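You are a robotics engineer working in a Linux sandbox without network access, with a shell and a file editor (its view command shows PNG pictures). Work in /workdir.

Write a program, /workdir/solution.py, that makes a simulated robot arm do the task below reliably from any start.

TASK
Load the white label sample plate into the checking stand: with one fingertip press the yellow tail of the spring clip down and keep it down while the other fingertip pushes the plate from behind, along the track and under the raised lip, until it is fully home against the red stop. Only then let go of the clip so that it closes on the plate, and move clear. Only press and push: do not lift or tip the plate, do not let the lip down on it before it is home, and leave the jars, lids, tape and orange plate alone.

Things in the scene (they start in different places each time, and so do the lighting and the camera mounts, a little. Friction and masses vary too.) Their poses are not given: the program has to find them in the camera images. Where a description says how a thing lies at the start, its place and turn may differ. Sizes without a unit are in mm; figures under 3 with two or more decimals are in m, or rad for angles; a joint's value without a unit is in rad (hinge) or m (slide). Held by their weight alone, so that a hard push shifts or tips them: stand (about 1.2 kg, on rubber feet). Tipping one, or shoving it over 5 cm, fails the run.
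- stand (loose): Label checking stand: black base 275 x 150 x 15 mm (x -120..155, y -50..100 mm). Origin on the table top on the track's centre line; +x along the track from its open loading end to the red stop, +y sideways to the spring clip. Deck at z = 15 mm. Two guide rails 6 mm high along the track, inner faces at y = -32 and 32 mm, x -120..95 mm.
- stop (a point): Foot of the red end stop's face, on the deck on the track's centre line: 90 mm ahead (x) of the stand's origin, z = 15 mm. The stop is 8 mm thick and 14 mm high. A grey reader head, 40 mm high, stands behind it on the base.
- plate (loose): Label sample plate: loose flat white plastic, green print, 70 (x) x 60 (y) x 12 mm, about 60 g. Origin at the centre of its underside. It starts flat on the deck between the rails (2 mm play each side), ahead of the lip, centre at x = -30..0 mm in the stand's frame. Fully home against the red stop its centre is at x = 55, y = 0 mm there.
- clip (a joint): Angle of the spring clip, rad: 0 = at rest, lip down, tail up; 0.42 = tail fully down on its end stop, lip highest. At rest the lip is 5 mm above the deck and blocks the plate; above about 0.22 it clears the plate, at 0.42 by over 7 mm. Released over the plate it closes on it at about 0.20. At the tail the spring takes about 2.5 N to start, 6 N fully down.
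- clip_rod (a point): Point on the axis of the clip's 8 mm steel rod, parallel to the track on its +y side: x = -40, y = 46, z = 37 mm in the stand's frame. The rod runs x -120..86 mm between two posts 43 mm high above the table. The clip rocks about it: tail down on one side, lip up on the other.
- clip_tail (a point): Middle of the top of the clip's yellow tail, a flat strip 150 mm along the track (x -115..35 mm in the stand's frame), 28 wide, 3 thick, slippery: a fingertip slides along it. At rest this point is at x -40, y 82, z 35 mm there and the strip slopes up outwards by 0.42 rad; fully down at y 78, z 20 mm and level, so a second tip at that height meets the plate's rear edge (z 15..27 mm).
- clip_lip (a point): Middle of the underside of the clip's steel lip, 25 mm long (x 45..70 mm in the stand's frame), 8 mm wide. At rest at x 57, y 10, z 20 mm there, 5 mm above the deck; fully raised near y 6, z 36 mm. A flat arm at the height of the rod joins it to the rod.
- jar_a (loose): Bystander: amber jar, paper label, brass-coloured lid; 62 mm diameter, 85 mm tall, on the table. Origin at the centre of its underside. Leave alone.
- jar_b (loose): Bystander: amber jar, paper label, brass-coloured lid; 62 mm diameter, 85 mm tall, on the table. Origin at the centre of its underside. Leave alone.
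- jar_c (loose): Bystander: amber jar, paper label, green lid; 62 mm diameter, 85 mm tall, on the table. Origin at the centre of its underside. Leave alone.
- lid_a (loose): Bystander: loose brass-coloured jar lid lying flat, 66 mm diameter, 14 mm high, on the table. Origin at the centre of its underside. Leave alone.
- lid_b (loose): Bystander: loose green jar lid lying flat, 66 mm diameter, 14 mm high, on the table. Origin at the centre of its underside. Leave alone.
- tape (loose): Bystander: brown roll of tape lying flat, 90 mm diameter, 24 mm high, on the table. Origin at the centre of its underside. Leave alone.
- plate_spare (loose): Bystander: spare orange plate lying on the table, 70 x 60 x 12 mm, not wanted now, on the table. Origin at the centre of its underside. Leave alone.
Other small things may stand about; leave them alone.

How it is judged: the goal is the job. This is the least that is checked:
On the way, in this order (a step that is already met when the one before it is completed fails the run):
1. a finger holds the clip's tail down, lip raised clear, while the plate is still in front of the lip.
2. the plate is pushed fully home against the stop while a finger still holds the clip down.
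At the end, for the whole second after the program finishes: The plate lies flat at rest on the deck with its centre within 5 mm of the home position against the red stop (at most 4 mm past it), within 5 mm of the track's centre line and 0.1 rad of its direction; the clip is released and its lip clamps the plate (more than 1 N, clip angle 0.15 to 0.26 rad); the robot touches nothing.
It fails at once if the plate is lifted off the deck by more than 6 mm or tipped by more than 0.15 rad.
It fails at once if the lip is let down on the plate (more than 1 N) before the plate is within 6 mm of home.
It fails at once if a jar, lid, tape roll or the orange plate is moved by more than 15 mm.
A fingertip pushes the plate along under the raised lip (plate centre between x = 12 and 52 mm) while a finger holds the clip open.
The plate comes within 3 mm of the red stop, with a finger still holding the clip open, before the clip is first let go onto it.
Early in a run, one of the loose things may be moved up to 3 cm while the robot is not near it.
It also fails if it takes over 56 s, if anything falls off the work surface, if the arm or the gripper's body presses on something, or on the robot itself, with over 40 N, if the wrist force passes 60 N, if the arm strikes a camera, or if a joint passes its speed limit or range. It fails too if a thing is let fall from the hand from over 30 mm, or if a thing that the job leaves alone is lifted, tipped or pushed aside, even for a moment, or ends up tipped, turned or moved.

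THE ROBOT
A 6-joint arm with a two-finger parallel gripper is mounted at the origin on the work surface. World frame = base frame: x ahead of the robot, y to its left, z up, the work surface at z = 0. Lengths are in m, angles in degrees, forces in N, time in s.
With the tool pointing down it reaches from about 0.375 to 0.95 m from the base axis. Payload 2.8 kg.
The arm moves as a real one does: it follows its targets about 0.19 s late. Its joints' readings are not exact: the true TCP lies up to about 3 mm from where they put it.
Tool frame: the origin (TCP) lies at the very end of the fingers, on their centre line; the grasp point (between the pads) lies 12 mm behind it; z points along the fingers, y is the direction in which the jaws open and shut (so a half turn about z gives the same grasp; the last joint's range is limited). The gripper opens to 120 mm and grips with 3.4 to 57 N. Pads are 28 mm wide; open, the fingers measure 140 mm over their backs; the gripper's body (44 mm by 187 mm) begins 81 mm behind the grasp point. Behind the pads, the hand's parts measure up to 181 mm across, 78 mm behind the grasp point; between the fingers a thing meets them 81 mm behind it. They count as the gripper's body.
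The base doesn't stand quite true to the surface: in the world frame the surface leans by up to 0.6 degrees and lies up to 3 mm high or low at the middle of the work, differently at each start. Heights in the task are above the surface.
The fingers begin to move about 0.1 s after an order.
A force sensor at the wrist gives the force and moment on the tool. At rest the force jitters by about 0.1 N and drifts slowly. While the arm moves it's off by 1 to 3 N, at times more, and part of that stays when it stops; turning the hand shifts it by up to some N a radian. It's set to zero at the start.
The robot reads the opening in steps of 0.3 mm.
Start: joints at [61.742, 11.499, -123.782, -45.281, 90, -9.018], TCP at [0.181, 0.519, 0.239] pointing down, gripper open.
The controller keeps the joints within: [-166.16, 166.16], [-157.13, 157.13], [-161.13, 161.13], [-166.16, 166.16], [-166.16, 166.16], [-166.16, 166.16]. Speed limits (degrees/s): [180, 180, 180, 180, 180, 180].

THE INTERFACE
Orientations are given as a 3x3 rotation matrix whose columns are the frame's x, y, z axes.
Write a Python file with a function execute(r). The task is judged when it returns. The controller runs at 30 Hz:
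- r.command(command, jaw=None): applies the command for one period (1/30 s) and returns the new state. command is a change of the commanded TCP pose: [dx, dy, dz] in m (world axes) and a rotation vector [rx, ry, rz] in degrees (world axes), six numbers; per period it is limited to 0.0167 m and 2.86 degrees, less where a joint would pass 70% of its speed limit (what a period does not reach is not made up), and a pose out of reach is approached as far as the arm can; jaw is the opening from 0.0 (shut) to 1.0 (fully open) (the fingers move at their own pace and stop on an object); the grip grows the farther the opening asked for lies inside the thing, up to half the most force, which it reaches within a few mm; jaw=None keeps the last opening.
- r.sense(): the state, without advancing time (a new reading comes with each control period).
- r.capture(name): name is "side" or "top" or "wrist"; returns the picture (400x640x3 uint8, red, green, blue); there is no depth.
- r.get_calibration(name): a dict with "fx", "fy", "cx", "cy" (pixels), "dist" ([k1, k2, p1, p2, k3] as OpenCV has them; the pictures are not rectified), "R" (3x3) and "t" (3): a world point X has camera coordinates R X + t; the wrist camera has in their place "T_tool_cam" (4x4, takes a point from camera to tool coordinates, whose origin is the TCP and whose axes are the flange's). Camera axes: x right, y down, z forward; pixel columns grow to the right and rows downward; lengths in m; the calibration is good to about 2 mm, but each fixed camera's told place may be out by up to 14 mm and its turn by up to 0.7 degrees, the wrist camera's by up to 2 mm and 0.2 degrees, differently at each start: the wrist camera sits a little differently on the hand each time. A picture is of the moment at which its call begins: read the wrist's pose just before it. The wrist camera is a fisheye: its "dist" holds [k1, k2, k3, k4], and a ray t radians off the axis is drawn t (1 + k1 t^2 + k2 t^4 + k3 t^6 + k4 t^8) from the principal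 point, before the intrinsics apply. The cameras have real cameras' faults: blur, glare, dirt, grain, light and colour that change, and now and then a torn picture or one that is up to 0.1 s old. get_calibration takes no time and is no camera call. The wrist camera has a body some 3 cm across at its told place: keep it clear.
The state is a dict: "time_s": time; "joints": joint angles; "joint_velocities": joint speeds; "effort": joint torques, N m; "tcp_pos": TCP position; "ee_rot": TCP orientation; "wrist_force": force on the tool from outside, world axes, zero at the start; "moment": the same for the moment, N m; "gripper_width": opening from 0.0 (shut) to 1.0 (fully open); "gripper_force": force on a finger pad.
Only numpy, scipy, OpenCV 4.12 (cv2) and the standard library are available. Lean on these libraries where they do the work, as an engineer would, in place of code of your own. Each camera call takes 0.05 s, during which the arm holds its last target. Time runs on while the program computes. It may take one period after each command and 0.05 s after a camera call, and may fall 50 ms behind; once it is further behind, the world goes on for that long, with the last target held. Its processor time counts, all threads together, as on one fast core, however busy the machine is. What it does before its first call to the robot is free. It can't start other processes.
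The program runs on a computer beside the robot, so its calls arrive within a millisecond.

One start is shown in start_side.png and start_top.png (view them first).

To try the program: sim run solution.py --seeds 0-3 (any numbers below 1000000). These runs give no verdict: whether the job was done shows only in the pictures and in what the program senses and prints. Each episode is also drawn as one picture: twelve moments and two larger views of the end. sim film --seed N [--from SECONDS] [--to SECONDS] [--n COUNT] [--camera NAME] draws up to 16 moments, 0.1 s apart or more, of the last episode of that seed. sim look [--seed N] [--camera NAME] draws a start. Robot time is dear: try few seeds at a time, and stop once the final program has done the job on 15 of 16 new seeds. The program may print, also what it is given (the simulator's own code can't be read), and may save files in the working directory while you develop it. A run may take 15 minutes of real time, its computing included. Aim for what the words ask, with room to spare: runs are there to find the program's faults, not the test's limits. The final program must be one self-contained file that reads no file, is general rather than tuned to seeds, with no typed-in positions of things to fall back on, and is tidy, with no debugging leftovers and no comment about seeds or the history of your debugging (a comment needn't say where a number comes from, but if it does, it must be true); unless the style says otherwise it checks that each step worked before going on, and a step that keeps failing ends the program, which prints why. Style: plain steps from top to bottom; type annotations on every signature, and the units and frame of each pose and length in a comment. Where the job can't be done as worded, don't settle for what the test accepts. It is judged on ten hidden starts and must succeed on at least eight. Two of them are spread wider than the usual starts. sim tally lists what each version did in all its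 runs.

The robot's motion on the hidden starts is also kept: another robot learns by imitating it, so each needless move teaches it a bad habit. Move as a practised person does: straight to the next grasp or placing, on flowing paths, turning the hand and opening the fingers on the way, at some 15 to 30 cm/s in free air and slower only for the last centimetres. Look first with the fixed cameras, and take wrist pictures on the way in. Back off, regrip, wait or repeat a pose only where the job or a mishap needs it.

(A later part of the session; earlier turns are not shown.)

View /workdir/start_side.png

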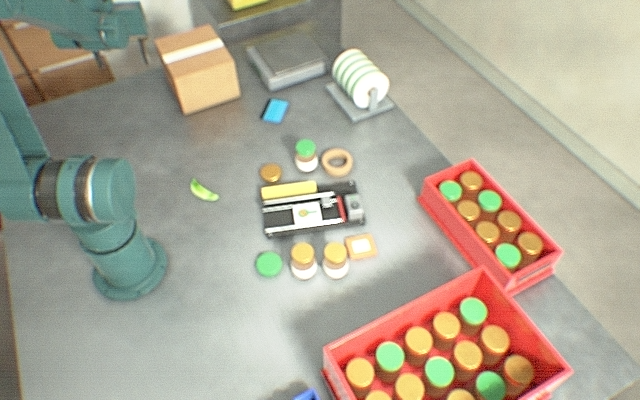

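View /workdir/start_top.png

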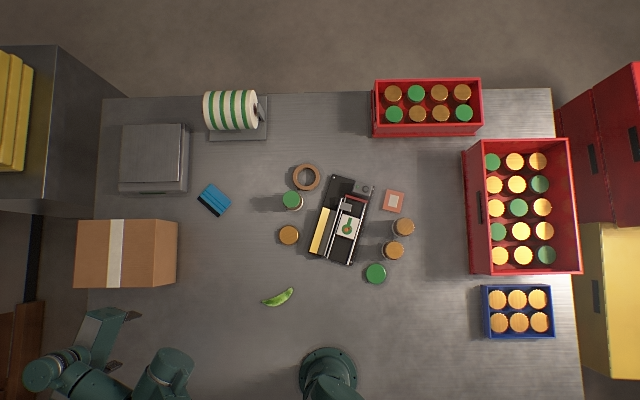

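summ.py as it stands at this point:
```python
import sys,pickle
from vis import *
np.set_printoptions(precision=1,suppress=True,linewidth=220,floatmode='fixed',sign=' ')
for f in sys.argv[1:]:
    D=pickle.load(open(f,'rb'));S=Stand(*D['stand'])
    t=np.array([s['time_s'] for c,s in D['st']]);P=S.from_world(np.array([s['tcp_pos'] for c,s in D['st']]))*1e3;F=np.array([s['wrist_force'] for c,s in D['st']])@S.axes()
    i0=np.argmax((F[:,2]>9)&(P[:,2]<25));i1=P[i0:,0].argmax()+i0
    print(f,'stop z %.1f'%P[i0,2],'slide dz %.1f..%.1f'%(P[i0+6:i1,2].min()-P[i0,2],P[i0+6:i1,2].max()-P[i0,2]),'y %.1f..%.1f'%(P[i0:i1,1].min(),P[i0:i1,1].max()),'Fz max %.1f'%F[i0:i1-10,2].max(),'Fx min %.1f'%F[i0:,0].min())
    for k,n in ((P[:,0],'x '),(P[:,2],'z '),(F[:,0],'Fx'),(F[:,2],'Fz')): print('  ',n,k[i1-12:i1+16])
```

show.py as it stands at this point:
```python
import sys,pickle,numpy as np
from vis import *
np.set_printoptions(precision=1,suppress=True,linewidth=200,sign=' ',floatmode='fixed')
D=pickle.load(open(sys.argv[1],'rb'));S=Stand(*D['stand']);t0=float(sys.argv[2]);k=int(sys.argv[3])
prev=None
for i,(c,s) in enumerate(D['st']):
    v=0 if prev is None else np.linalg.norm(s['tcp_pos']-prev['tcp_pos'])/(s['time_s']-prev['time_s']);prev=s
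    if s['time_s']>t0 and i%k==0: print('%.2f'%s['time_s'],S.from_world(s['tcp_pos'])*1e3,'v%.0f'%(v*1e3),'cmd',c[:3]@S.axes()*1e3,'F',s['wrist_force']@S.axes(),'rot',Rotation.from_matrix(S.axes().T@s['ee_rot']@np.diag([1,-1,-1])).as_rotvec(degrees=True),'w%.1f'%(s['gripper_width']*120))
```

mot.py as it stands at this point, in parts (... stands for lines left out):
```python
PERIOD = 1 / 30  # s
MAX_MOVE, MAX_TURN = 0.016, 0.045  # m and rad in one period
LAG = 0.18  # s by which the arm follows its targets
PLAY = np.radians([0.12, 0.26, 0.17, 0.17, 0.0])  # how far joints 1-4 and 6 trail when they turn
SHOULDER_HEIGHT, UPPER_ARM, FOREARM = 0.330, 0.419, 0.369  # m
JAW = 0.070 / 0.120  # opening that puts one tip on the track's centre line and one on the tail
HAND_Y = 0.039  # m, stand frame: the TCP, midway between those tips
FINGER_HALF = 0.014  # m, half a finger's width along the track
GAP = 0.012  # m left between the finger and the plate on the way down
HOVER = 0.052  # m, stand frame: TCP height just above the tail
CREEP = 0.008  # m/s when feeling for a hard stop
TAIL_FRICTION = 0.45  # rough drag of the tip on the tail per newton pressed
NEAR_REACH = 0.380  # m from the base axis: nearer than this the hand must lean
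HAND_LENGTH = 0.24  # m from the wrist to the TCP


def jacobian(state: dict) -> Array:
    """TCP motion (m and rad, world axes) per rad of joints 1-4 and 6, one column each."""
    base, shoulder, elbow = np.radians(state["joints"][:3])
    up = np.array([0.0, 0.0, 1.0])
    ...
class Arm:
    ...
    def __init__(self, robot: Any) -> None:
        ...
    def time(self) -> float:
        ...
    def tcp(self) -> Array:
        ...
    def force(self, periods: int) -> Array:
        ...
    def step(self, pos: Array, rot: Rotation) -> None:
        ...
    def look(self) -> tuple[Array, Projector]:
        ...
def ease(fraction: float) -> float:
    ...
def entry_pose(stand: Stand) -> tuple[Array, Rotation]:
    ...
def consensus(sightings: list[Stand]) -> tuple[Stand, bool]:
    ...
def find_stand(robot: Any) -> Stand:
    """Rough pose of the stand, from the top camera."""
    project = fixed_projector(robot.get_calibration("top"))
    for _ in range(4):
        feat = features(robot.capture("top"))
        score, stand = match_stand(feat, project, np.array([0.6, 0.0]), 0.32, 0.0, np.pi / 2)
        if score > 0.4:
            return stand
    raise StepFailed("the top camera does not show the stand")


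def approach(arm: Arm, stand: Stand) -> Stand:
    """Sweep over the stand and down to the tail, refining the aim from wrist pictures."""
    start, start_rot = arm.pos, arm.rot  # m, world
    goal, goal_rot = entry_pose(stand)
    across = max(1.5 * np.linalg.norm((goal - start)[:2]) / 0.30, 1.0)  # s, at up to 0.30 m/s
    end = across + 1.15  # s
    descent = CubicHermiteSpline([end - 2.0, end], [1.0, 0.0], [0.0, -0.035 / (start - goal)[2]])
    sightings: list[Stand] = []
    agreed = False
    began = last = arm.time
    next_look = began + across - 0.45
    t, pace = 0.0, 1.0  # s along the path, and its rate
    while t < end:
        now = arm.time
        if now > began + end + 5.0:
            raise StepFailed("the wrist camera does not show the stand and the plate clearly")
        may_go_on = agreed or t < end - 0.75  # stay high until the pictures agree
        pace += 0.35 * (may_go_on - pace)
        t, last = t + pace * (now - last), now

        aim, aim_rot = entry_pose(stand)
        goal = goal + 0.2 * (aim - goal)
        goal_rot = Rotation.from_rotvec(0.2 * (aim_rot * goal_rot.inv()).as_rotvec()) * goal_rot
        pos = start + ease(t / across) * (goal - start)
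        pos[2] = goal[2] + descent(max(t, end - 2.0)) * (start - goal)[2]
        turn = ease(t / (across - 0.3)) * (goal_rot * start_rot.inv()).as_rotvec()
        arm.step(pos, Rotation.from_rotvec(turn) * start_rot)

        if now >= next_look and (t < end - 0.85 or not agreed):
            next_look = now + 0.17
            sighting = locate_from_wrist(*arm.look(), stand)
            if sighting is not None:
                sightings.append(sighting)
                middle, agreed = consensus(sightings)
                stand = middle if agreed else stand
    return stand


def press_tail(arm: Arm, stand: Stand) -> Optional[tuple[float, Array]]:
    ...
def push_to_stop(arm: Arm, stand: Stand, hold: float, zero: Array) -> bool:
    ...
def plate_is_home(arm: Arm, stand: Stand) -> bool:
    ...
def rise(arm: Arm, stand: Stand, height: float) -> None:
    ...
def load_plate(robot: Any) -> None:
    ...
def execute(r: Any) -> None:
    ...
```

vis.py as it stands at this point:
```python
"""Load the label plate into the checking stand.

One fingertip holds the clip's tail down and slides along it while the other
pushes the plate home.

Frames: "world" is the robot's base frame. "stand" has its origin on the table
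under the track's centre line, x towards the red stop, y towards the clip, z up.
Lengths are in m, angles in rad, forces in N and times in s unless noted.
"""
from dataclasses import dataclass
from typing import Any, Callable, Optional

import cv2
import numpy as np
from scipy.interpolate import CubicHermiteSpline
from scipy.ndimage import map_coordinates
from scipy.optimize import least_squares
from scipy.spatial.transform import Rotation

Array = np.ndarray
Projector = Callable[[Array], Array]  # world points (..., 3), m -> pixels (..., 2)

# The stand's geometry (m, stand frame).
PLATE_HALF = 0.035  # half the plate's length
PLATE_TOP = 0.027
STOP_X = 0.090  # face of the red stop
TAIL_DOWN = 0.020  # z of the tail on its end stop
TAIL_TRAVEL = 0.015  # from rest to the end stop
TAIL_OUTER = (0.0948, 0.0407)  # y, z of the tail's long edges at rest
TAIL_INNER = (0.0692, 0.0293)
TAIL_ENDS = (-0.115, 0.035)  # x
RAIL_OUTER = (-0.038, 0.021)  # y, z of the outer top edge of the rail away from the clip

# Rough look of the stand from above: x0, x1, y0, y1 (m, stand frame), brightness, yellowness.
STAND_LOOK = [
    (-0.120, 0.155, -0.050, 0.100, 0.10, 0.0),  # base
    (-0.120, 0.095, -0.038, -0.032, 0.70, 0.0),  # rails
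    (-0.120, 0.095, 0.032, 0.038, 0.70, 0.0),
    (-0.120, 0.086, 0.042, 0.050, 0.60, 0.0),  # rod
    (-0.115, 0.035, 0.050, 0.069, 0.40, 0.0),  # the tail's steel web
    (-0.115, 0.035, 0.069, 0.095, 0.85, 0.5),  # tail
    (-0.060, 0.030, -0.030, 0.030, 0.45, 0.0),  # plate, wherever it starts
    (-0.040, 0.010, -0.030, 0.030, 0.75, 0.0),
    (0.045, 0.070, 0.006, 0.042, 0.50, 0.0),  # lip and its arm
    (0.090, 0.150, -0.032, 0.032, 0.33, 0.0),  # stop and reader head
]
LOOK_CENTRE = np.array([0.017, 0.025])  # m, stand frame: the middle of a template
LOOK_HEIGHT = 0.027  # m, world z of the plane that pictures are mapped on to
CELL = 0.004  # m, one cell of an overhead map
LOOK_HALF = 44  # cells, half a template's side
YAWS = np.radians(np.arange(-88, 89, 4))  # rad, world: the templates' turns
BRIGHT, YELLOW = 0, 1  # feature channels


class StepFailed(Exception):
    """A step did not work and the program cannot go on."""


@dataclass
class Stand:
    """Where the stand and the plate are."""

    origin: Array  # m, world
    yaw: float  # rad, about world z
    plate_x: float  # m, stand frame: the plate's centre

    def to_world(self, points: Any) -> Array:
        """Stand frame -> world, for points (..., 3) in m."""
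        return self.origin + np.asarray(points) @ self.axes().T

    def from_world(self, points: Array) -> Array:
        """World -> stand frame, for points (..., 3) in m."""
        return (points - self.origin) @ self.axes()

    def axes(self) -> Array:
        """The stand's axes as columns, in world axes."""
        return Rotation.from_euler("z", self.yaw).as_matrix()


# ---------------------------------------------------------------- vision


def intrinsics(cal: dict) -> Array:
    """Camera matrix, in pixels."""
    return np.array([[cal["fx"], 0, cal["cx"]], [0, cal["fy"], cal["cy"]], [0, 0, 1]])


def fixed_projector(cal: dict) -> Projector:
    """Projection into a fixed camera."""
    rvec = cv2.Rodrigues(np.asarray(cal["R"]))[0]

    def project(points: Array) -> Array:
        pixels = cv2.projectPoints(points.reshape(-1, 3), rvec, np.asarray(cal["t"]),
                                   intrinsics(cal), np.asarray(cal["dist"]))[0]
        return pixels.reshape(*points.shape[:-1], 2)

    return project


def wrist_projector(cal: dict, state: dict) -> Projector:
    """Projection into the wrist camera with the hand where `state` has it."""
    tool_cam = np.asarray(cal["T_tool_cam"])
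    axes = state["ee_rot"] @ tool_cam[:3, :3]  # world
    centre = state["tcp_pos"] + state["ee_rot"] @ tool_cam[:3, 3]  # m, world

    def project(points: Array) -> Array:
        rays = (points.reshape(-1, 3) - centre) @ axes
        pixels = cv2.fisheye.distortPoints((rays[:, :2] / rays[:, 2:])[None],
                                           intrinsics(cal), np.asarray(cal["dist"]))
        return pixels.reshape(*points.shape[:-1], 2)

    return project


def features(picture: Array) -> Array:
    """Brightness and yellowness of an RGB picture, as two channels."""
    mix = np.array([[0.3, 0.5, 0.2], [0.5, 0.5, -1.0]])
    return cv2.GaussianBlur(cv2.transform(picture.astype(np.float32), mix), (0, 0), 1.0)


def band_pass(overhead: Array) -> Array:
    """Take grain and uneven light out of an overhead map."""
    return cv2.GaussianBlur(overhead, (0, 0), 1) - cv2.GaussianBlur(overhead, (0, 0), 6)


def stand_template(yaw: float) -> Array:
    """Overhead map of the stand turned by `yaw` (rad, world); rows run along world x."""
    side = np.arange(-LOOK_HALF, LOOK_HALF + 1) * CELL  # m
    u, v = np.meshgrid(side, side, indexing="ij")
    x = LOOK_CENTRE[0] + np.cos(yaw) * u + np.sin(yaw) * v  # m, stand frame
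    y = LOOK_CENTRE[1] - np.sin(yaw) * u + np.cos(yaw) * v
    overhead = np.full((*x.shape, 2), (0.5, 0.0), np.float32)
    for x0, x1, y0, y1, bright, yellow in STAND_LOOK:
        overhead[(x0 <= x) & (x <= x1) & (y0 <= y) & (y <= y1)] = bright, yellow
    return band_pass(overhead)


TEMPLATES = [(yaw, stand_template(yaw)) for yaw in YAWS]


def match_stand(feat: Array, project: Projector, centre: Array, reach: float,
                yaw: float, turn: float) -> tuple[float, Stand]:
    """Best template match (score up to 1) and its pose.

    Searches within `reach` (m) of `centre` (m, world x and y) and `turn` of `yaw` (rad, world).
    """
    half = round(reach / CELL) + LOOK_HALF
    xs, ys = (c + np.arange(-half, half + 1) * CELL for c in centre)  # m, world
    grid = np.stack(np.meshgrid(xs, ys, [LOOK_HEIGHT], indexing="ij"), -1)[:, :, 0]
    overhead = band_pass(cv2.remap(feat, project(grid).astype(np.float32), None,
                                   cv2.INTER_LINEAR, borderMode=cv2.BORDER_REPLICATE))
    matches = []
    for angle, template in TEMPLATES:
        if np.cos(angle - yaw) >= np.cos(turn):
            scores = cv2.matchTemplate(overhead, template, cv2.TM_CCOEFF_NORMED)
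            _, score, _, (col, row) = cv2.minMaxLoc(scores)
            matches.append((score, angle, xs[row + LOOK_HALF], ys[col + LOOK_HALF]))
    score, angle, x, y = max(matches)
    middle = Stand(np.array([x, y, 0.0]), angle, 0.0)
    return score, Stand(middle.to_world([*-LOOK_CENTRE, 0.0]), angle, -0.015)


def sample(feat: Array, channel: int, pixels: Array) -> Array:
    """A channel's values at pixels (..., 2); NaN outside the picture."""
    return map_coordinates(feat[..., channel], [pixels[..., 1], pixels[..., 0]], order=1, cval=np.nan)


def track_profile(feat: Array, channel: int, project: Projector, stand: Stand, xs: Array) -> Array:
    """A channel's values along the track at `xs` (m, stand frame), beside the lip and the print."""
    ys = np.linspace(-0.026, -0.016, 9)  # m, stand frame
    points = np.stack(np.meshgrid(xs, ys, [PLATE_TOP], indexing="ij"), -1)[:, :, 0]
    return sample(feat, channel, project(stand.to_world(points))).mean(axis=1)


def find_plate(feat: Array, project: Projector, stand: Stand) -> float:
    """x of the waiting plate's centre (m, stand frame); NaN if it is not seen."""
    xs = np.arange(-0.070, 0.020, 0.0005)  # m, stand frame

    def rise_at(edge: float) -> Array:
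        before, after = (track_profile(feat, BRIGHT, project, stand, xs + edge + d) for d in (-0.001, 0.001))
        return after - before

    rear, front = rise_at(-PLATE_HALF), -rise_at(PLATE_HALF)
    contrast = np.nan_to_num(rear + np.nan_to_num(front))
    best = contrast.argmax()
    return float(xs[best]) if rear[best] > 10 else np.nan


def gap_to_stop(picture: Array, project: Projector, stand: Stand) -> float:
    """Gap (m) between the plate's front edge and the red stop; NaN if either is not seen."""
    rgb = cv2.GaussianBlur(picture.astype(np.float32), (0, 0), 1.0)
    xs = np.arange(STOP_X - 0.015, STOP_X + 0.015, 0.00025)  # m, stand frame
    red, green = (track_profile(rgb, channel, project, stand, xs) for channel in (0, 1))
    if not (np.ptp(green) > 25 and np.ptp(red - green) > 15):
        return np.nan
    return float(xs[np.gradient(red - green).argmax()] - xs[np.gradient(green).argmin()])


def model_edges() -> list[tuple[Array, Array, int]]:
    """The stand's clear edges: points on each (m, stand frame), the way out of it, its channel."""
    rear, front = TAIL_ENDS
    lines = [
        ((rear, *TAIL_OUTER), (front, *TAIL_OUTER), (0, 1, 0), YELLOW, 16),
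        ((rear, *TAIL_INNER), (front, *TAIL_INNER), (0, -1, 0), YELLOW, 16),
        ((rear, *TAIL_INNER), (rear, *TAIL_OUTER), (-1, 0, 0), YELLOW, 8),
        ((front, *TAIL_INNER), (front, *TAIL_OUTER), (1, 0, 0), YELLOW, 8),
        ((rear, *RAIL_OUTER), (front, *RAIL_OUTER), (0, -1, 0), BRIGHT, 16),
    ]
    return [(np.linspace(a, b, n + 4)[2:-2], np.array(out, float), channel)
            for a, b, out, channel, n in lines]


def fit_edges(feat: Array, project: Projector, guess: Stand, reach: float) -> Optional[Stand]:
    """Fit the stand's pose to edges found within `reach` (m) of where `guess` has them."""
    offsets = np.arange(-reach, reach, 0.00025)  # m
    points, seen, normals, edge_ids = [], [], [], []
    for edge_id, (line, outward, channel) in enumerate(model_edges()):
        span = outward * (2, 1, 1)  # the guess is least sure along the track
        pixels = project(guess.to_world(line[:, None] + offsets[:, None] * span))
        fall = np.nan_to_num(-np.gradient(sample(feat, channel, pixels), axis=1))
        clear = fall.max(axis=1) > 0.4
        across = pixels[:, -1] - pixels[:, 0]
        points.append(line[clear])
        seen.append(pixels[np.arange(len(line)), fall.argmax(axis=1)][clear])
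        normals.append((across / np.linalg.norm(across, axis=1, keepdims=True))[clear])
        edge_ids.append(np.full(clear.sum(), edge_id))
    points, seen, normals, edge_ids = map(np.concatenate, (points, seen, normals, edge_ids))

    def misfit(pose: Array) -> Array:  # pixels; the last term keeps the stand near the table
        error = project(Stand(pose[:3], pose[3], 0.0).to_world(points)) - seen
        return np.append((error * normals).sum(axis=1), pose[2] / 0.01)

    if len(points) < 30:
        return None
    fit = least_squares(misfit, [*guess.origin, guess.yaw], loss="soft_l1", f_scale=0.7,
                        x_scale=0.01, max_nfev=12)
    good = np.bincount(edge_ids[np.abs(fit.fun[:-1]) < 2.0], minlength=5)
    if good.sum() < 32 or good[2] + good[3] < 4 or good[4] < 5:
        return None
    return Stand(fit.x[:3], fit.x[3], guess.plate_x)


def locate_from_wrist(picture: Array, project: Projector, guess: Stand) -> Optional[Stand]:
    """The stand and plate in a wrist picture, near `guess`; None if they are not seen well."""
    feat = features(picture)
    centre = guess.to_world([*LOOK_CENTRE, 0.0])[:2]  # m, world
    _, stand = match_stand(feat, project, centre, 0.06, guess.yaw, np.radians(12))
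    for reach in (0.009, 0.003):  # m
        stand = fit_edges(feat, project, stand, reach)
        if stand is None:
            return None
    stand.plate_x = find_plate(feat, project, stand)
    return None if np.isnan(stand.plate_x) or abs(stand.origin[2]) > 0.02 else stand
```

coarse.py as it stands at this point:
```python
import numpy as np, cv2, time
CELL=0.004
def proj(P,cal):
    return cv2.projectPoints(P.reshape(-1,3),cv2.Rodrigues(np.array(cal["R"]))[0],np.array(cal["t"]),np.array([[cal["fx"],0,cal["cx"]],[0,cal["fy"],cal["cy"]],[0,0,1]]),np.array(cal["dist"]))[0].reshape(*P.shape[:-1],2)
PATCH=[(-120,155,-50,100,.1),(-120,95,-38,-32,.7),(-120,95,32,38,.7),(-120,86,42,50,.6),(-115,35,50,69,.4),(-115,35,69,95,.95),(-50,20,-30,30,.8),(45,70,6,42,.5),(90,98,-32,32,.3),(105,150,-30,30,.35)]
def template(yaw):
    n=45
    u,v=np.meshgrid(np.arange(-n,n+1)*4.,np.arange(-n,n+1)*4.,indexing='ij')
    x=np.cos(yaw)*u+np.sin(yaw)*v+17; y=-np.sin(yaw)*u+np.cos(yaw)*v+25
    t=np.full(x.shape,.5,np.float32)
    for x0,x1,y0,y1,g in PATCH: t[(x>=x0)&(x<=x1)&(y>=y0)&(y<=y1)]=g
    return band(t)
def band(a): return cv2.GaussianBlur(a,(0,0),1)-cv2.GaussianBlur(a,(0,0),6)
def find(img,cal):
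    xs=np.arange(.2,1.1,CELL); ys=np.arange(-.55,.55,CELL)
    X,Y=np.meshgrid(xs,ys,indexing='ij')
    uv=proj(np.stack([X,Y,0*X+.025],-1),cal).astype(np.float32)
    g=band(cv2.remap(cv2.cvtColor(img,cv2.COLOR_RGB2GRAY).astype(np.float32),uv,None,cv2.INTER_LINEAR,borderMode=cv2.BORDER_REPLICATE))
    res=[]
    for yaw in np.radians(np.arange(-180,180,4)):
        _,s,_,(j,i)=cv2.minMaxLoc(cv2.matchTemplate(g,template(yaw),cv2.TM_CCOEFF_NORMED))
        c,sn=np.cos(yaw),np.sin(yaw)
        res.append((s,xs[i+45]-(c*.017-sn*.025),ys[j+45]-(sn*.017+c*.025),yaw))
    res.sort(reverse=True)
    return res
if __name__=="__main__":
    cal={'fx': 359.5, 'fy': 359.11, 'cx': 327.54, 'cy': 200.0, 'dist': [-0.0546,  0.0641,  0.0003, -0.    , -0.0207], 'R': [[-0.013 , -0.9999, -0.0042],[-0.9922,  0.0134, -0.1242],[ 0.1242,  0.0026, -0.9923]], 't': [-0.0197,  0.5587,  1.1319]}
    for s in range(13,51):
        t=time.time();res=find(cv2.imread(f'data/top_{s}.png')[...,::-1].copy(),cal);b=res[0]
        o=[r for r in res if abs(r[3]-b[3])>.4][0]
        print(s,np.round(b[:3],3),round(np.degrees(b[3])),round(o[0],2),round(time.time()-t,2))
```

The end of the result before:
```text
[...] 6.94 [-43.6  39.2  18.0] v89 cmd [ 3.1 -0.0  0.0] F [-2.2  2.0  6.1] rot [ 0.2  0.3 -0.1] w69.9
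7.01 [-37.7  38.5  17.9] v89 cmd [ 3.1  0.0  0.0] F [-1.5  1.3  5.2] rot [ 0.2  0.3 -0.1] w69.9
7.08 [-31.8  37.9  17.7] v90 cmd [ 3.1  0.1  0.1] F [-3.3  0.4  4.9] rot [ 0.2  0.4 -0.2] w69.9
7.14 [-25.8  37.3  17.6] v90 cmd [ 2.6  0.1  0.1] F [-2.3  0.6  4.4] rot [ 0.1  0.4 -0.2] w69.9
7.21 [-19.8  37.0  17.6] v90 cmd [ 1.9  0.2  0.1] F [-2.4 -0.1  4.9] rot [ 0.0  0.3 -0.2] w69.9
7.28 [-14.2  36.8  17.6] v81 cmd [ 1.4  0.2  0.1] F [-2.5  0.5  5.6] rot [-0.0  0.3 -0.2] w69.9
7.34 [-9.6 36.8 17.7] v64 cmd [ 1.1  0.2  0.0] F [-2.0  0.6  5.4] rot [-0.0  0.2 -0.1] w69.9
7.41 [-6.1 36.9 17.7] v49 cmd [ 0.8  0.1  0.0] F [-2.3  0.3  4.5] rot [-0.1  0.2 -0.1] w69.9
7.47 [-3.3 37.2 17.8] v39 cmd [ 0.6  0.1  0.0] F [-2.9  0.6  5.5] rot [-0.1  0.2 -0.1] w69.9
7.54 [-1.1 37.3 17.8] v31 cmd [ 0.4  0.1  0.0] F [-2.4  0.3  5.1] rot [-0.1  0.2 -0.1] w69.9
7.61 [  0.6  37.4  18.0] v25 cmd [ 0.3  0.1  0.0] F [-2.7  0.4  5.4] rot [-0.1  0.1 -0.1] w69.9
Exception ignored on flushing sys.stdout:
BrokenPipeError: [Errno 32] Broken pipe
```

```bash
cd /workdir; python3 - <<'E'
s=open('mot.py').read()
s=s.replace("t < end - 0.85 or not agreed","t < end - 0.6 or not agreed")
s=s.replace("np.array([0.6, 0.0]), 0.32, 0.0, np.pi / 2)","WORK_CENTRE, WORK_REACH, 0.0, np.pi / 2)")
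s=s.replace("HAND_LENGTH =","WORK_CENTRE, WORK_REACH = np.array([0.6, 0.0]), 0.32  # m, world: the square searched for the stand\nHAND_LENGTH =",1)
s=s.replace("    end = across + 1.15  # s\n","    end = across + 1.15  # s\n    # Share of the height still to go; the path ends at the speed at which the press begins.\n")
open('mot.py','w').write(s)
v=open('vis.py').read()
v=v.replace("return score, Stand(middle.to_world([*-LOOK_CENTRE, 0.0]), angle, -0.015)","return score, Stand(middle.to_world([*-LOOK_CENTRE, 0.0]), angle)")
v=v.replace("    plate_x: float  # m, stand frame: the plate's centre","    plate_x: float = -0.015  # m, stand frame: the plate's centre; only an aim until it is seen")
v=v.replace("angle, 0.0)\n","angle)\n").replace("pose[3], 0.0)","pose[3])").replace("fit.x[3], guess.plate_x)","fit.x[3])")
v=v.replace("    if good.sum() < 32 or good[2] + good[3] < 4 or good[4] < 5:","    on_tail_ends, on_rail = good[2] + good[3], good[4]\n    if good.sum() < 32 or on_tail_ends < 4 or on_rail < 5:")
open('vis.py','w').write(v)
E
cat vis.py mot.py > solution.py; python3 - <<'E'
from solution import *
cal={'fx': 359.5, 'fy': 359.11, 'cx': 327.54, 'cy': 200.0, 'dist': [-0.0546,  0.0641,  0.0003, -0.    , -0.0207], 'R': [[-0.013 , -0.9999, -0.0042],[-0.9922,  0.0134, -0.1242],[ 0.1242,  0.0026, -0.9923]], 't': [-0.0197,  0.5587,  1.1319]}
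import coarse
out=[]
for s in range(1,51):
    im=cv2.imread(f'data/top_{s}.png')[...,::-1].copy()
    sc,S=match_stand(features(im),fixed_projector(cal),WORK_CENTRE,WORK_REACH,0,np.pi/2);b=coarse.find(im,cal)[0]
    out.append((sc,np.hypot(*(S.origin[:2]-b[1:3])),abs(S.yaw-b[3])))
print(np.min(out,0),np.max(out,0))
E
sed -n '/^# -.* motion/,$p' solution.py; awk 'length>110' solution.py
```

```text
[0.54116666 0.002      0.        ] [0.69332701 0.00824621 0.06981317]
# ---------------------------------------------------------------- motion

PERIOD = 1 / 30  # s
MAX_MOVE, MAX_TURN = 0.016, 0.045  # m and rad in one period
LAG = 0.18  # s by which the arm follows its targets
PLAY = np.radians([0.12, 0.26, 0.17, 0.17, 0.0])  # how far joints 1-4 and 6 trail when they turn
SHOULDER_HEIGHT, UPPER_ARM, FOREARM = 0.330, 0.419, 0.369  # m
JAW = 0.070 / 0.120  # opening that puts one tip on the track's centre line and one on the tail
HAND_Y = 0.039  # m, stand frame: the TCP, midway between those tips
FINGER_HALF = 0.014  # m, half a finger's width along the track
GAP = 0.012  # m left between the finger and the plate on the way down
HOVER = 0.052  # m, stand frame: TCP height just above the tail
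CREEP = 0.008  # m/s when feeling for a hard stop
TAIL_FRICTION = 0.45  # rough drag of the tip on the tail per newton pressed
NEAR_REACH = 0.380  # m from the base axis: nearer than this the hand must lean
WORK_CENTRE, WORK_REACH = np.array([0.6, 0.0]), 0.32  # m, world: the square searched for the stand
HAND_LENGTH = 0.24  # m from the wrist to the TCP


def jacobian(state: dict) -> Array:
    """TCP motion (m and rad, world axes) per rad of joints 1-4 and 6, one column each."""
    base, shoulder, elbow = np.radians(state["joints"][:3])
    up = np.array([0.0, 0.0, 1.0])
    out = np.array([np.cos(base), np.sin(base), 0.0])
    side = np.cross(up, out)
    at_shoulder = SHOULDER_HEIGHT * up  # m, world
    at_elbow = at_shoulder + UPPER_ARM * (np.sin(shoulder) * out + np.cos(shoulder) * up)
    at_wrist = at_elbow + FOREARM * (np.sin(shoulder - elbow) * out + np.cos(shoulder - elbow) * up)
    axes = np.array([up, side, -side, side, state["ee_rot"][:, 2]])
    levers = state["tcp_pos"] - np.array([at_shoulder, at_shoulder, at_elbow, at_wrist, state["tcp_pos"]])
    return np.hstack([np.cross(axes, levers), axes]).T


class Arm:
    """Streams absolute TCP targets, making up for the joints' play and the steady following error."""

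    def __init__(self, robot: Any) -> None:
        self.robot = robot
        self.state = robot.sense()
        self.pos = np.array(self.state["tcp_pos"])  # m, world: the last target
        self.rot = Rotation.from_matrix(self.state["ee_rot"])  # world: the last target
        self.sent_pos, self.sent_rot = self.pos, self.rot  # the same with the corrections added
        self.lead = np.zeros(5)  # rad per joint: taken-up play
        self.trim = np.zeros(6)  # m and rad, world axes: following error
        self.history = [(self.time, self.pos, self.rot, self.trim)]
        self.forces = [np.zeros(3)]  # N, world axes

    @property
    def time(self) -> float:
        """Time now, s."""
        return self.robot.sense()["time_s"]

    @property
    def tcp(self) -> Array:
        """Measured TCP position (m, world)."""
        return np.asarray(self.state["tcp_pos"])

    def force(self, periods: int) -> Array:
        """Wrist force (N, world axes), averaged over the last `periods`."""
        return np.mean(self.forces[-periods:], axis=0)

    def step(self, pos: Array, rot: Rotation) -> None:
        """One control period towards `pos` (m, world) and `rot` (world)."""
        joints = jacobian(self.state)
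        change = np.r_[pos - self.pos, (rot * self.rot.inv()).as_rotvec()]
        self.lead = np.clip(self.lead + 8 * np.linalg.lstsq(joints, change, rcond=None)[0], -PLAY, PLAY)
        self.pos, self.rot = pos, rot

        correction = self.trim + joints @ self.lead
        move = pos + correction[:3] - self.sent_pos
        turn = (Rotation.from_rotvec(correction[3:]) * rot * self.sent_rot.inv()).as_rotvec()
        move *= MAX_MOVE / max(np.linalg.norm(move), MAX_MOVE)
        turn *= MAX_TURN / max(np.linalg.norm(turn), MAX_TURN)
        self.sent_pos = self.sent_pos + move
        self.sent_rot = Rotation.from_rotvec(turn) * self.sent_rot
        self.state = self.robot.command(np.r_[move, np.degrees(turn)], JAW)
        self.forces.append(np.asarray(self.state["wrist_force"]))

        # Compare where the hand is with what was asked for one lag ago.
        now = self.state["time_s"]
        self.history = self.history[-11:] + [(now, pos, rot, self.trim)]
        undo = Rotation.from_matrix(self.state["ee_rot"]).inv()
        times = [entry[0] for entry in self.history]
        errors = [np.r_[p - self.tcp, (q * undo).as_rotvec()] + trim for _, p, q, trim in self.history]
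        error = np.array([np.interp(now - LAG, times, column) for column in np.transpose(errors)])
        self.trim = self.trim + 0.12 * (error - self.trim)

    def look(self) -> tuple[Array, Projector]:
        """A wrist picture and the projection that goes with it."""
        project = wrist_projector(self.robot.get_calibration("wrist"), self.robot.sense())
        return self.robot.capture("wrist"), project


def ease(fraction: float) -> float:
    """Smooth ramp from 0 to 1."""
    u = float(np.clip(fraction, 0.0, 1.0))
    return u * u * (3 - 2 * u)


def entry_pose(stand: Stand) -> tuple[Array, Rotation]:
    """TCP position (m, world) and orientation with the tips above the tail and behind the plate."""
    pos = stand.to_world([stand.plate_x - PLATE_HALF - GAP - FINGER_HALF, HAND_Y, HOVER])
    lean = np.clip((NEAR_REACH - np.hypot(*pos[:2])) / HAND_LENGTH, 0.0, 0.2)  # about the jaw axis
    return pos, Rotation.from_euler("ZYX", [stand.yaw, lean, np.pi])


def consensus(sightings: list[Stand]) -> tuple[Stand, bool]:
    """Median of the latest sightings, and whether the newest and another one bear it out."""
    rows = np.array([[*s.origin, s.yaw, s.plate_x] for s in sightings[-3:]])
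    middle = np.median(rows, axis=0)
    close = (np.abs(rows - middle) < [0.003, 0.003, 0.005, 0.02, 0.003]).all(axis=1)
    return Stand(middle[:3], middle[3], middle[4]), bool(close[-1] and close.sum() >= 2)


# ---------------------------------------------------------------- steps


def find_stand(robot: Any) -> Stand:
    """Rough pose of the stand, from the top camera."""
    project = fixed_projector(robot.get_calibration("top"))
    for _ in range(4):
        feat = features(robot.capture("top"))
        score, stand = match_stand(feat, project, WORK_CENTRE, WORK_REACH, 0.0, np.pi / 2)
        if score > 0.4:
            return stand
    raise StepFailed("the top camera does not show the stand")


def approach(arm: Arm, stand: Stand) -> Stand:
    """Sweep over the stand and down to the tail, refining the aim from wrist pictures."""
    start, start_rot = arm.pos, arm.rot  # m, world
    goal, goal_rot = entry_pose(stand)
    across = max(1.5 * np.linalg.norm((goal - start)[:2]) / 0.30, 1.0)  # s, at up to 0.30 m/s
    end = across + 1.15  # s
    # Share of the height still to go; the path ends at the speed at which the press begins.
    descent = CubicHermiteSpline([end - 2.0, end], [1.0, 0.0], [0.0, -0.035 / (start - goal)[2]])
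    sightings: list[Stand] = []
    agreed = False
    began = last = arm.time
    next_look = began + across - 0.45
    t, pace = 0.0, 1.0  # s along the path, and its rate
    while t < end:
        now = arm.time
        if now > began + end + 5.0:
            raise StepFailed("the wrist camera does not show the stand and the plate clearly")
        may_go_on = agreed or t < end - 0.75  # stay high until the pictures agree
        pace += 0.35 * (may_go_on - pace)
        t, last = t + pace * (now - last), now

        aim, aim_rot = entry_pose(stand)
        goal = goal + 0.2 * (aim - goal)
        goal_rot = Rotation.from_rotvec(0.2 * (aim_rot * goal_rot.inv()).as_rotvec()) * goal_rot
        pos = start + ease(t / across) * (goal - start)
        pos[2] = goal[2] + descent(max(t, end - 2.0)) * (start - goal)[2]
        turn = ease(t / (across - 0.3)) * (goal_rot * start_rot.inv()).as_rotvec()
        arm.step(pos, Rotation.from_rotvec(turn) * start_rot)

        if now >= next_look and (t < end - 0.6 or not agreed):
            next_look = now + 0.17
            sighting = locate_from_wrist(*arm.look(), stand)
            if sighting is not None:
                sightings.append(sighting)
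                middle, agreed = consensus(sightings)
                stand = middle if agreed else stand
    return stand


def press_tail(arm: Arm, stand: Stand) -> Optional[tuple[float, Array]]:
    """Press the tail down until its end stop is felt.

    Returns the TCP's height there (m, stand frame) and the unloaded wrist force
    (N, world axes), or None if what was felt was not the clip.
    """
    target = stand.from_world(arm.pos)  # m, stand frame
    zero = arm.force(8)
    touch = target[2]  # m, stand frame: the last TCP height with no load on the tip
    while target[2] > TAIL_DOWN - 0.014:
        expected = np.clip(touch - TAIL_TRAVEL, TAIL_DOWN - 0.008, TAIL_DOWN + 0.004)  # end stop
        target[2] -= np.clip(5.0 * (target[2] - expected), CREEP, 0.035) * PERIOD
        arm.step(stand.to_world(target), arm.rot)
        height = stand.from_world(arm.tcp)[2]
        if height > TAIL_DOWN + TAIL_TRAVEL + 0.006:
            zero = arm.force(8)
        if (arm.force(3) - zero)[2] < 1.5:
            touch = height
        sprung = touch - height > 0.7 * TAIL_TRAVEL
        if (arm.force(1) - zero)[2] > (9.5 if sprung else 15.0):
            return (height, zero) if sprung else None
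    return None


def push_to_stop(arm: Arm, stand: Stand, hold: float, zero: Array) -> bool:
    """Slide along the tail at height `hold` (m, stand frame) until the plate meets something hard.

    `zero` is the unloaded wrist force (N, world axes). Returns whether anything was met.
    """
    target = stand.from_world(arm.pos)  # m, stand frame
    target[2] = hold
    home = STOP_X - 2 * PLATE_HALF - FINGER_HALF  # m, stand frame: TCP x with the plate home
    drags = []  # N against the motion, less the tail's friction
    speed = 0.0  # m/s
    while target[0] < home + 0.008:
        speed = min(speed + 0.15 * PERIOD, np.clip(4.5 * (home - 0.001 - target[0]), CREEP, 0.09))
        target[0] += speed * PERIOD
        arm.step(stand.to_world(target), arm.rot)
        force = (arm.force(2) - zero) @ stand.axes()  # N, stand axes
        drags.append(-force[0] - TAIL_FRICTION * force[2])
        if len(drags) < 10:  # still coming off the tail's end stop
            continue
        if force[2] > 10.0:  # riding on the end stop
            target[2] = min(target[2] + 0.0001, hold + 0.001)
        near_home = stand.from_world(arm.tcp)[0] > home - 0.005
        if drags[-1] - np.median(drags[-20:]) > (2.2 if near_home else 8.0):
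            target[0] = stand.from_world(arm.tcp)[0] - 0.001
            arm.step(stand.to_world(target), arm.rot)
            return True
    return False


def plate_is_home(arm: Arm, stand: Stand) -> bool:
    """Whether a wrist picture shows the plate against the stop."""
    return any(abs(gap_to_stop(*arm.look(), stand)) < 0.002 for _ in range(3))


def rise(arm: Arm, stand: Stand, height: float) -> None:
    """Ease back off the plate, let the tail up gently and rise to `height` (m, stand frame)."""
    start = stand.from_world(arm.pos)  # m, stand frame
    climb = height - start[2]  # m
    end = 0.55 + 1.5 * climb / 0.18  # s
    lift = CubicHermiteSpline([0.0, 0.1, 0.55, end], [0.0, 0.0, 0.012, climb], [0.0, 0.0, 0.05, 0.0])
    for t in np.arange(PERIOD, end + LAG, PERIOD):
        arm.step(stand.to_world(start + [-0.003 * ease(t / 0.3), 0.0, lift(min(t, end))]), arm.rot)


def load_plate(robot: Any) -> None:
    """The whole job, step by step."""
    # 1. Find the stand with the top camera.
    stand = find_stand(robot)
    arm = Arm(robot)

    # 2. Come down with one tip on the tail and one behind the plate, and open the clip.
    for _ in range(3):
        stand = approach(arm, stand)
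        pressed = press_tail(arm, stand)
        if pressed is not None:
            break
        rise(arm, stand, 0.20)
    else:
        raise StepFailed("the finger did not feel the clip's spring and end stop")
    stop_height, zero = pressed

    # 3. Push the plate home, with the tail held just off its end stop so that the tip slides easily.
    for _ in range(3):
        if push_to_stop(arm, stand, stop_height + 0.0015, zero) and plate_is_home(arm, stand):
            break
    else:
        raise StepFailed("the plate does not go home, so the clip is left held open")

    # 4. Let the clip close on the plate and move clear.
    rise(arm, stand, 0.10)
    if not plate_is_home(arm, stand):
        raise StepFailed("the plate is not seen at the stop after the clip closed")


def execute(r: Any) -> None:
    """Entry point."""
    try:
        load_plate(r)
        print("The plate is home and the clip is closed on it.")
    except StepFailed as why:
        print(f"Stopped: {why}.")
```

```bash
cd /workdir; python3 - <<'E'
s=open('mot.py').read()
s=s.replace("CREEP = 0.008","PRESS_SPEED = 0.035  # m/s on meeting the tail\nCREEP = 0.008").replace("-0.035 / (start","-PRESS_SPEED / (start").replace("CREEP, 0.035)","CREEP, PRESS_SPEED)")
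s=s.replace("zero: Array) -> bool:","zero: Array) -> None:").replace(" Returns whether anything was met.","").replace("            return True\n    return False\n","            return\n")
s=s.replace("        if push_to_stop(arm, stand, stop_height + 0.0015, zero) and plate_is_home(arm, stand):","        push_to_stop(arm, stand, stop_height + 0.0015, zero)\n        if plate_is_home(arm, stand):")
s=s.replace("the clip is closed on it.","the clip is released.")
s=s.replace("  # how far joints","  # rad that joints").replace("# about the jaw axis","# rad, about the jaw axis")
s=s.replace("        self.lead = np.clip(","        # A joint that reverses has its play taken up well before it is due to have moved that far.\n        self.lead = np.clip(")
open('mot.py','w').write(s)
E
cat vis.py mot.py > solution.py; sim run solution.py --seeds 100-103
```

```text
seed 100: ran (10.96 s, 0.11 s of it while the program computed)
  peaks (forces smoothed over 0.04 s; joint_speed as a share of its limit): {'wrist_N': 19.26, 'joint_speed': 0.22}
  printed:
    The plate is home and the clip is released.
seed 101: ran (10.79 s, 0.14 s of it while the program computed)
  peaks (forces smoothed over 0.04 s; joint_speed as a share of its limit): {'wrist_N': 18.54, 'joint_speed': 0.24}
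  printed:
    The plate is home and the clip is released.
seed 102: ran (9.95 s, 0.3 s of it while the program computed)
  peaks (forces smoothed over 0.04 s; joint_speed as a share of its limit): {'wrist_N': 15.9, 'joint_speed': 0.24}
  printed:
    The plate is home and the clip is released.
seed 103: ran (10.47 s, 0.19 s of it while the program computed)
  peaks (forces smoothed over 0.04 s; joint_speed as a share of its limit): {'wrist_N': 18.32, 'joint_speed': 0.24}
  printed:
    The plate is home and the clip is released.
seed 100 drawn, picture: /workdir/pics/film_17_100.png
seed 101 drawn, picture: /workdir/pics/film_17_101.png
seed 102 drawn, picture: /workdir/pics/film_17_102.png
seed 103 drawn, picture: /workdir/pics/film_17_103.png
4 run
```

```bash
cd /workdir; sim run solution.py --seeds 104-109 | grep -v -e drawn -e printed
```

View /workdir/pics/film_17_100.png

```text
seed 104: ran (11.31 s, 0.16 s of it while the program computed)
  peaks (forces smoothed over 0.04 s; joint_speed as a share of its limit): {'wrist_N': 14.51, 'joint_speed': 0.25}
    The plate is home and the clip is released.
seed 105: ran (10.2 s, 0.08 s of it while the program computed)
  peaks (forces smoothed over 0.04 s; joint_speed as a share of its limit): {'wrist_N': 15.71, 'joint_speed': 0.22}
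    The plate is home and the clip is released.
seed 106: ran (10.89 s, 0.11 s of it while the program computed)
  peaks (forces smoothed over 0.04 s; joint_speed as a share of its limit): {'wrist_N': 28.66, 'joint_speed': 0.22}
    The plate is home and the clip is released.
seed 107: ran (11.02 s, 0.11 s of it while the program computed)
  peaks (forces smoothed over 0.04 s; joint_speed as a share of its limit): {'wrist_N': 15.83, 'joint_speed': 0.27}
    The plate is home and the clip is released.
seed 108: ran (10.83 s, 0.12 s of it while the program computed)
  peaks (forces smoothed over 0.04 s; joint_speed as a share of its limit): {'wrist_N': 20.64, 'joint_speed': 0.21}
    The plate is home and the clip is released.
seed 109: ran (10.65 s, 0.1 s of it while the program computed)
  peaks (forces smoothed over 0.04 s; joint_speed as a share of its limit): {'wrist_N': 15.9, 'joint_speed': 0.24}
    The plate is home and the clip is released.
6 run
```

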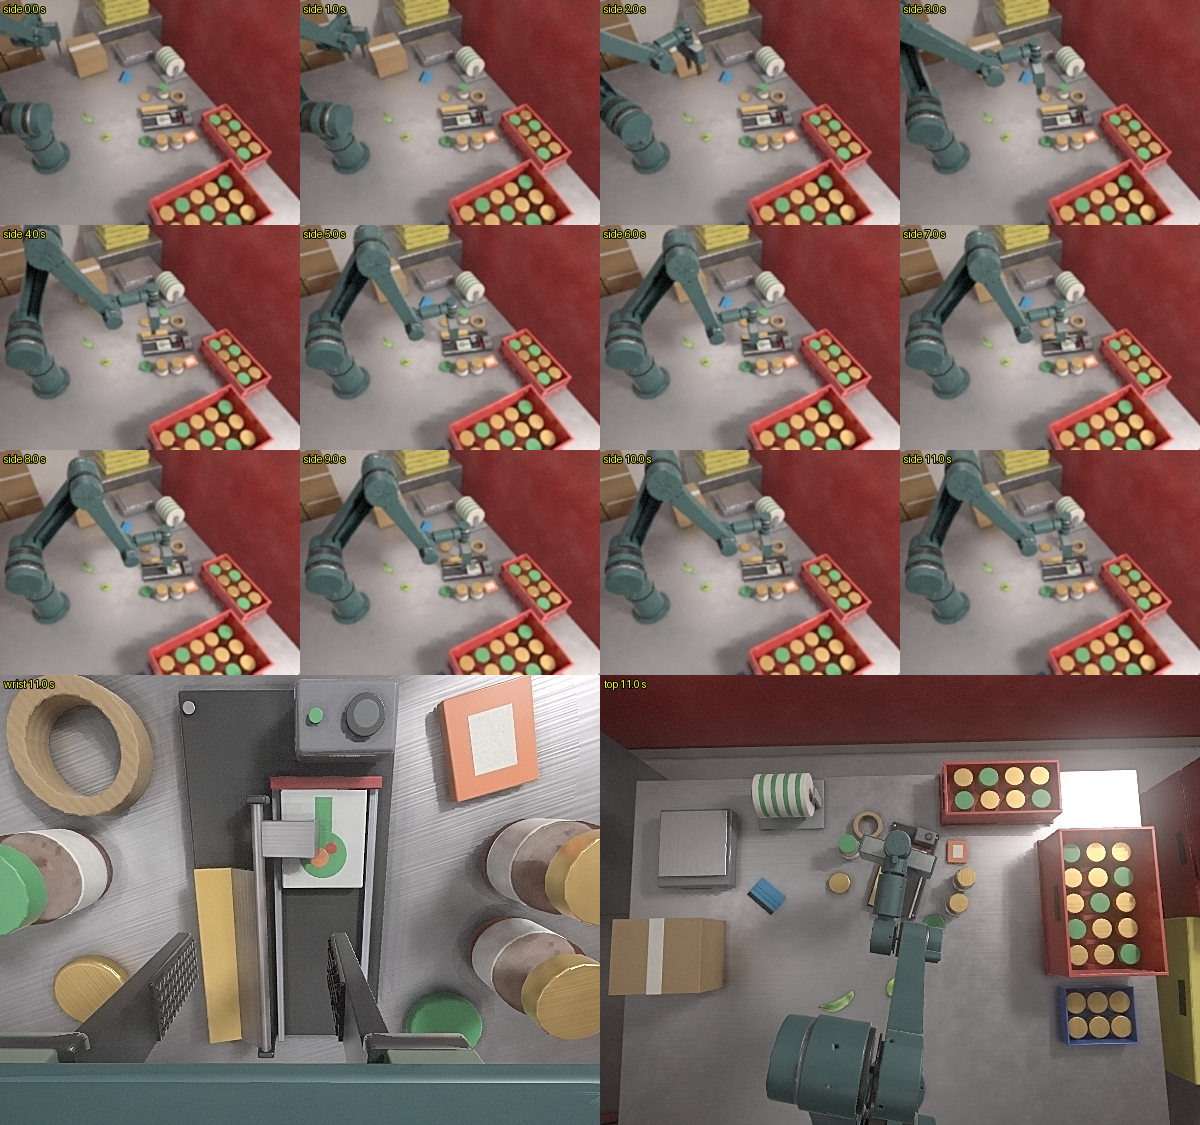

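```bash
cd /workdir; cat solution.py harness.py > dev.py; sim run dev.py --seeds 106; f=$(ls -t data/run*|head -1); python3 summ.py $f; python3 show.py $f 4.8 2 | head -45
```

```text
seed 106: ran (10.99 s, 0.17 s of it while the program computed)
  peaks (forces smoothed over 0.04 s; joint_speed as a share of its limit): {'wrist_N': 27.95, 'joint_speed': 0.22}
  printed:
      top [615. -89.   0.] 0
      see t=3.19 z=227 (array([613.6, -85.3,   5.3]), -1.94, -0.5)
      see t=3.38 z=216 (array([614. , -85.2,   4.8]), -1.61, -1.0)
      see t=3.56 z=199 (array([614.2, -85.1,   4.8]), -1.39, -1.5)
      see t=3.74 z=179 (array([614.4, -84.7,   4.1]), -1.08, -2.0)
      see t=3.92 z=157 (array([614.3, -84.7,   4.2]), -1.09, -1.5)
      see t=4.11 z=136 (array([614.1, -84.7,   3.8]), -1.05, -2.0)
       press_tail t=6.36 [-62.2  36.3  15.7] [ 0.6 -0.2  0.2]
       push_to_stop t=8.19 [ 5.3 40.9 17.6] None
       gap 0.5
       gap 0.75
    The plate is home and the clip is released.
       data/run_614_-84.pkl
seed 106 drawn, picture: /workdir/pics/film_24_106.png
1 run
data/run_614_-84.pkl stop z 15.7 slide dz -0.6..2.1 y 36.2..41.0 Fz max 25.7 Fx min -13.3
   x  [ 2.6  3.1  3.5  3.9  4.2  4.6  4.9  5.2  5.2  5.2  5.3  5.3  5.6  5.6  5.6  5.6  5.5  5.5  5.5  5.4  5.4  5.0  4.2  3.2  2.5  2.1  1.7  1.2]
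   z  [ 17.7  17.7  17.7  17.7  17.7  17.8  17.8  17.8  17.7  17.7  17.6  17.6  17.7  17.7  17.6  17.6  17.7  17.8  18.0  18.5  19.3  20.2  20.8  21.4  22.2  23.2  24.2  25.1]
   Fx [-2.2 -2.6 -2.3 -2.7 -2.7 -2.4 -2.3 -2.8 -4.3 -6.1 -7.3 -8.3 -6.7 -6.3 -6.2 -6.1 -3.3 -0.6  0.2  1.3  1.8  2.3  1.3  1.9  1.2  1.2  0.9  0.6]
   Fz [  4.8   5.1   5.4   5.1   5.1   4.9   5.3   5.6   6.8   8.5   9.5  10.8   8.8   8.7   8.9   8.4   7.3   4.4   3.7   2.9   3.1   3.1   3.1   2.6   2.8   2.8   0.6   0.8]
4.83 [-64.2  41.0  55.2] v64 cmd [ 0.1 -0.2 -1.0] F [ 0.4 -0.4  0.1] rot [ 0.2  0.2  0.1] w69.9
4.89 [-64.5  41.6  51.8] v46 cmd [ 0.1 -0.2 -1.0] F [ 0.3  1.0  0.1] rot [ 0.2  0.3  0.1] w69.9
4.96 [-64.6  41.9  49.2] v38 cmd [ 0.1 -0.2 -1.0] F [ 0.6 -0.6  1.1] rot [ 0.2  0.2  0.1] w69.9
5.03 [-64.7  42.0  46.8] v36 cmd [ 0.1 -0.2 -1.0] F [ 0.2  0.1  0.5] rot [ 0.2  0.2  0.2] w69.9
5.09 [-63.6  41.7  45.1] v30 cmd [ 0.1 -0.2 -1.0] F [ 1.6 -0.7 -0.5] rot [ 0.1  0.1  0.2] w69.9
5.16 [-62.6  41.5  43.4] v29 cmd [-0.1 -0.2 -1.1] F [ 0.5  0.1  0.2] rot [ 0.1 -0.0  0.2] w69.9
5.22 [-62.0  41.4  41.5] v31 cmd [-0.1 -0.2 -1.1] F [ 0.3 -0.3 -0.0] rot [ 0.1 -0.1  0.2] w69.9
5.29 [-61.8  41.3  39.4] v31 cmd [-0.1 -0.2 -1.1] F [ 0.5  0.1  0.5] rot [ 0.1 -0.1  0.2] w69.9
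5.36 [-61.7  41.3  37.2] v34 cmd [-0.1 -0.2 -1.1] F [ 0.4  0.2 -0.2] rot [ 0.1 -0.1  0.2] w69.9
5.42 [-61.7  41.3  35.1] v34 cmd [-0.1 -0.2 -1.2] F [ 0.3 -0.1 -0.2] rot [ 0.1 -0.1  0.2] w69.9
5.49 [-61.8  41.3  32.8] v34 cmd [-0.1 -0.2 -1.2] F [-0.7 -0.1 -0.4] rot [ 0.1 -0.1  0.2] w69.9
5.56 [-61.7  41.3  30.7] v29 cmd [-0.1 -0.2 -1.2] F [-1.3  0.6  2.1] rot [ 0.1 -0.1  0.3] w69.9
5.62 [-61.5  41.0  28.8] v31 cmd [-0.1 -0.1 -1.2] F [-0.7  0.5  3.5] rot [ 0.0 -0.2  0.2] w69.9
5.69 [-61.5  40.3  26.6] v35 cmd [-0.1 -0.1 -0.9] F [ 0.4  0.8  3.3] rot [ 0.0 -0.2  0.2] w69.9
5.76 [-61.6  39.6  24.3] v36 cmd [-0.1 -0.0 -0.7] F [ 0.3  0.5  3.7] rot [ 0.0 -0.2  0.1] w69.9
5.83 [-61.7  38.8  22.3] v31 cmd [-0.1  0.0 -0.5] F [ 0.8  0.7  3.7] rot [ 0.0 -0.2  0.0] w69.9
5.89 [-61.9  38.3  20.7] v23 cmd [-0.1  0.1 -0.4] F [ 1.5  0.7  4.4] rot [-0.0 -0.2 -0.0] w69.9
5.96 [-62.0  37.8  19.4] v19 cmd [-0.1  0.1 -0.3] F [ 2.6  0.4  4.3] rot [-0.0 -0.1 -0.1] w69.9
6.03 [-62.1  37.5  18.5] v13 cmd [-0.1  0.1 -0.3] F [ 2.4 -0.0  4.9] rot [-0.1 -0.1 -0.1] w69.9
6.09 [-62.2  37.1  17.8] v13 cmd [-0.1  0.1 -0.3] F [ 3.0 -0.8  5.0] rot [-0.2 -0.1 -0.1] w69.9
6.16 [-62.3  36.9  17.1] v9 cmd [-0.0  0.2 -0.3] F [ 3.1 -1.8  6.0] rot [-0.2 -0.1 -0.1] w69.9
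6.22 [-62.3  36.7  16.6] v10 cmd [-0.1  0.2 -0.3] F [ 3.3 -2.1  6.3] rot [-0.2 -0.1 -0.1] w69.9
6.29 [-62.3  36.5  16.1] v8 cmd [-0.1  0.2 -0.3] F [ 2.2 -2.4  6.9] rot [-0.3 -0.1 -0.1] w69.9
6.36 [-62.2  36.3  15.7] v6 cmd [-0.1  0.2 -0.3] F [ 1.0 -3.0 10.2] rot [-0.3 -0.1 -0.1] w69.9
6.42 [-62.1  36.3  15.6] v2 cmd [ 3.5 -0.5  0.8] F [-1.2 -3.3 14.5] rot [-0.3 -0.2 -0.1] w69.9
6.49 [-62.2  36.3  15.6] v1 cmd [-0.0  0.3 -1.3] F [-1.2 -3.3 13.6] rot [-0.3 -0.2 -0.1] w69.9
6.56 [-62.2  36.3  15.8] v3 cmd [ 0.5  0.3 -1.1] F [ 1.3 -3.1  8.3] rot [-0.3 -0.1 -0.1] w69.9
6.62 [-62.1  36.2  15.6] v5 cmd [ 1.3  0.2  0.2] F [-2.9 -2.9 14.7] rot [-0.3 -0.0 -0.1] w69.9
6.69 [-61.9  36.2  15.3] v6 cmd [ 1.7  0.2  0.2] F [-10.8  -3.2  22.6] rot [-0.3  0.1  0.0] w69.9
6.76 [-60.8  36.4  15.2] v25 cmd [ 2.2  0.2  0.2] F [-12.4  -1.9  25.3] rot [-0.2  0.2  0.0] w69.9
6.83 [-58.3  36.6  15.2] v43 cmd [ 2.5  0.2  0.2] F [-9.7 -0.3 21.5] rot [ 0.0  0.3  0.0] w69.9
6.89 [-54.9  36.7  15.4] v53 cmd [ 2.8  0.2  0.2] F [-7.3 -0.0 14.8] rot [ 0.0  0.3 -0.0] w69.9
6.96 [-50.7  36.7  15.7] v64 cmd [ 3.1  0.2  0.2] F [-3.4  0.3  7.5] rot [ 0.0  0.4 -0.1] w69.9
7.03 [-45.7  36.9  16.5] v85 cmd [ 3.2  0.2  0.1] F [-2.2  0.1  4.2] rot [ 0.0  0.3 -0.1] w69.9
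7.09 [-39.8  37.0  17.2] v86 cmd [ 3.1  0.1  0.0] F [-2.4 -0.5  5.3] rot [-0.0  0.2 -0.1] w69.9
7.16 [-34.0  37.2  17.4] v88 cmd [ 3.1  0.1  0.0] F [-3.3 -1.3  4.4] rot [-0.0  0.2 -0.1] w69.9
7.22 [-28.0  37.4  17.5] v91 cmd [ 2.9  0.1  0.0] F [-3.2 -0.3  3.8] rot [-0.0  0.2 -0.1] w69.9
7.29 [-22.0  37.8  17.5] v91 cmd [ 2.1  0.1  0.0] F [-2.9 -0.5  5.0] rot [-0.0  0.1 -0.1] w69.9
7.36 [-16.2  38.1  17.6] v84 cmd [ 1.5  0.1  0.0] F [-1.8  0.3  6.3] rot [ 0.0  0.1 -0.1] w69.9
7.42 [-11.2  38.6  17.7] v71 cmd [ 1.2  0.0  0.0] F [-1.4 -0.3  5.9] rot [ 0.0  0.1 -0.1] w69.9
7.49 [-7.1 39.0 17.7] v58 cmd [ 0.9 -0.0  0.0] F [-0.7 -0.2  5.3] rot [ 0.0  0.1 -0.0] w69.9
7.56 [-4.0 39.2 17.7] v43 cmd [ 0.7 -0.0  0.0] F [-2.0 -0.5  4.7] rot [ 0.0  0.1 -0.0] w69.9
7.62 [-1.6 39.4 17.6] v33 cmd [ 0.5 -0.0  0.0] F [-2.9 -1.1  5.7] rot [ 0.0  0.1 -0.0] w69.9
7.69 [  0.2  39.5  17.7] v26 cmd [ 0.3 -0.0  0.0] F [-2.0 -0.7  5.2] rot [ 0.0  0.1 -0.0] w69.9
7.76 [  1.6  39.8  17.6] v21 cmd [ 0.3 -0.1  0.0] F [-2.0 -0.9  5.0] rot [ 0.1  0.1  0.0] w69.9
```

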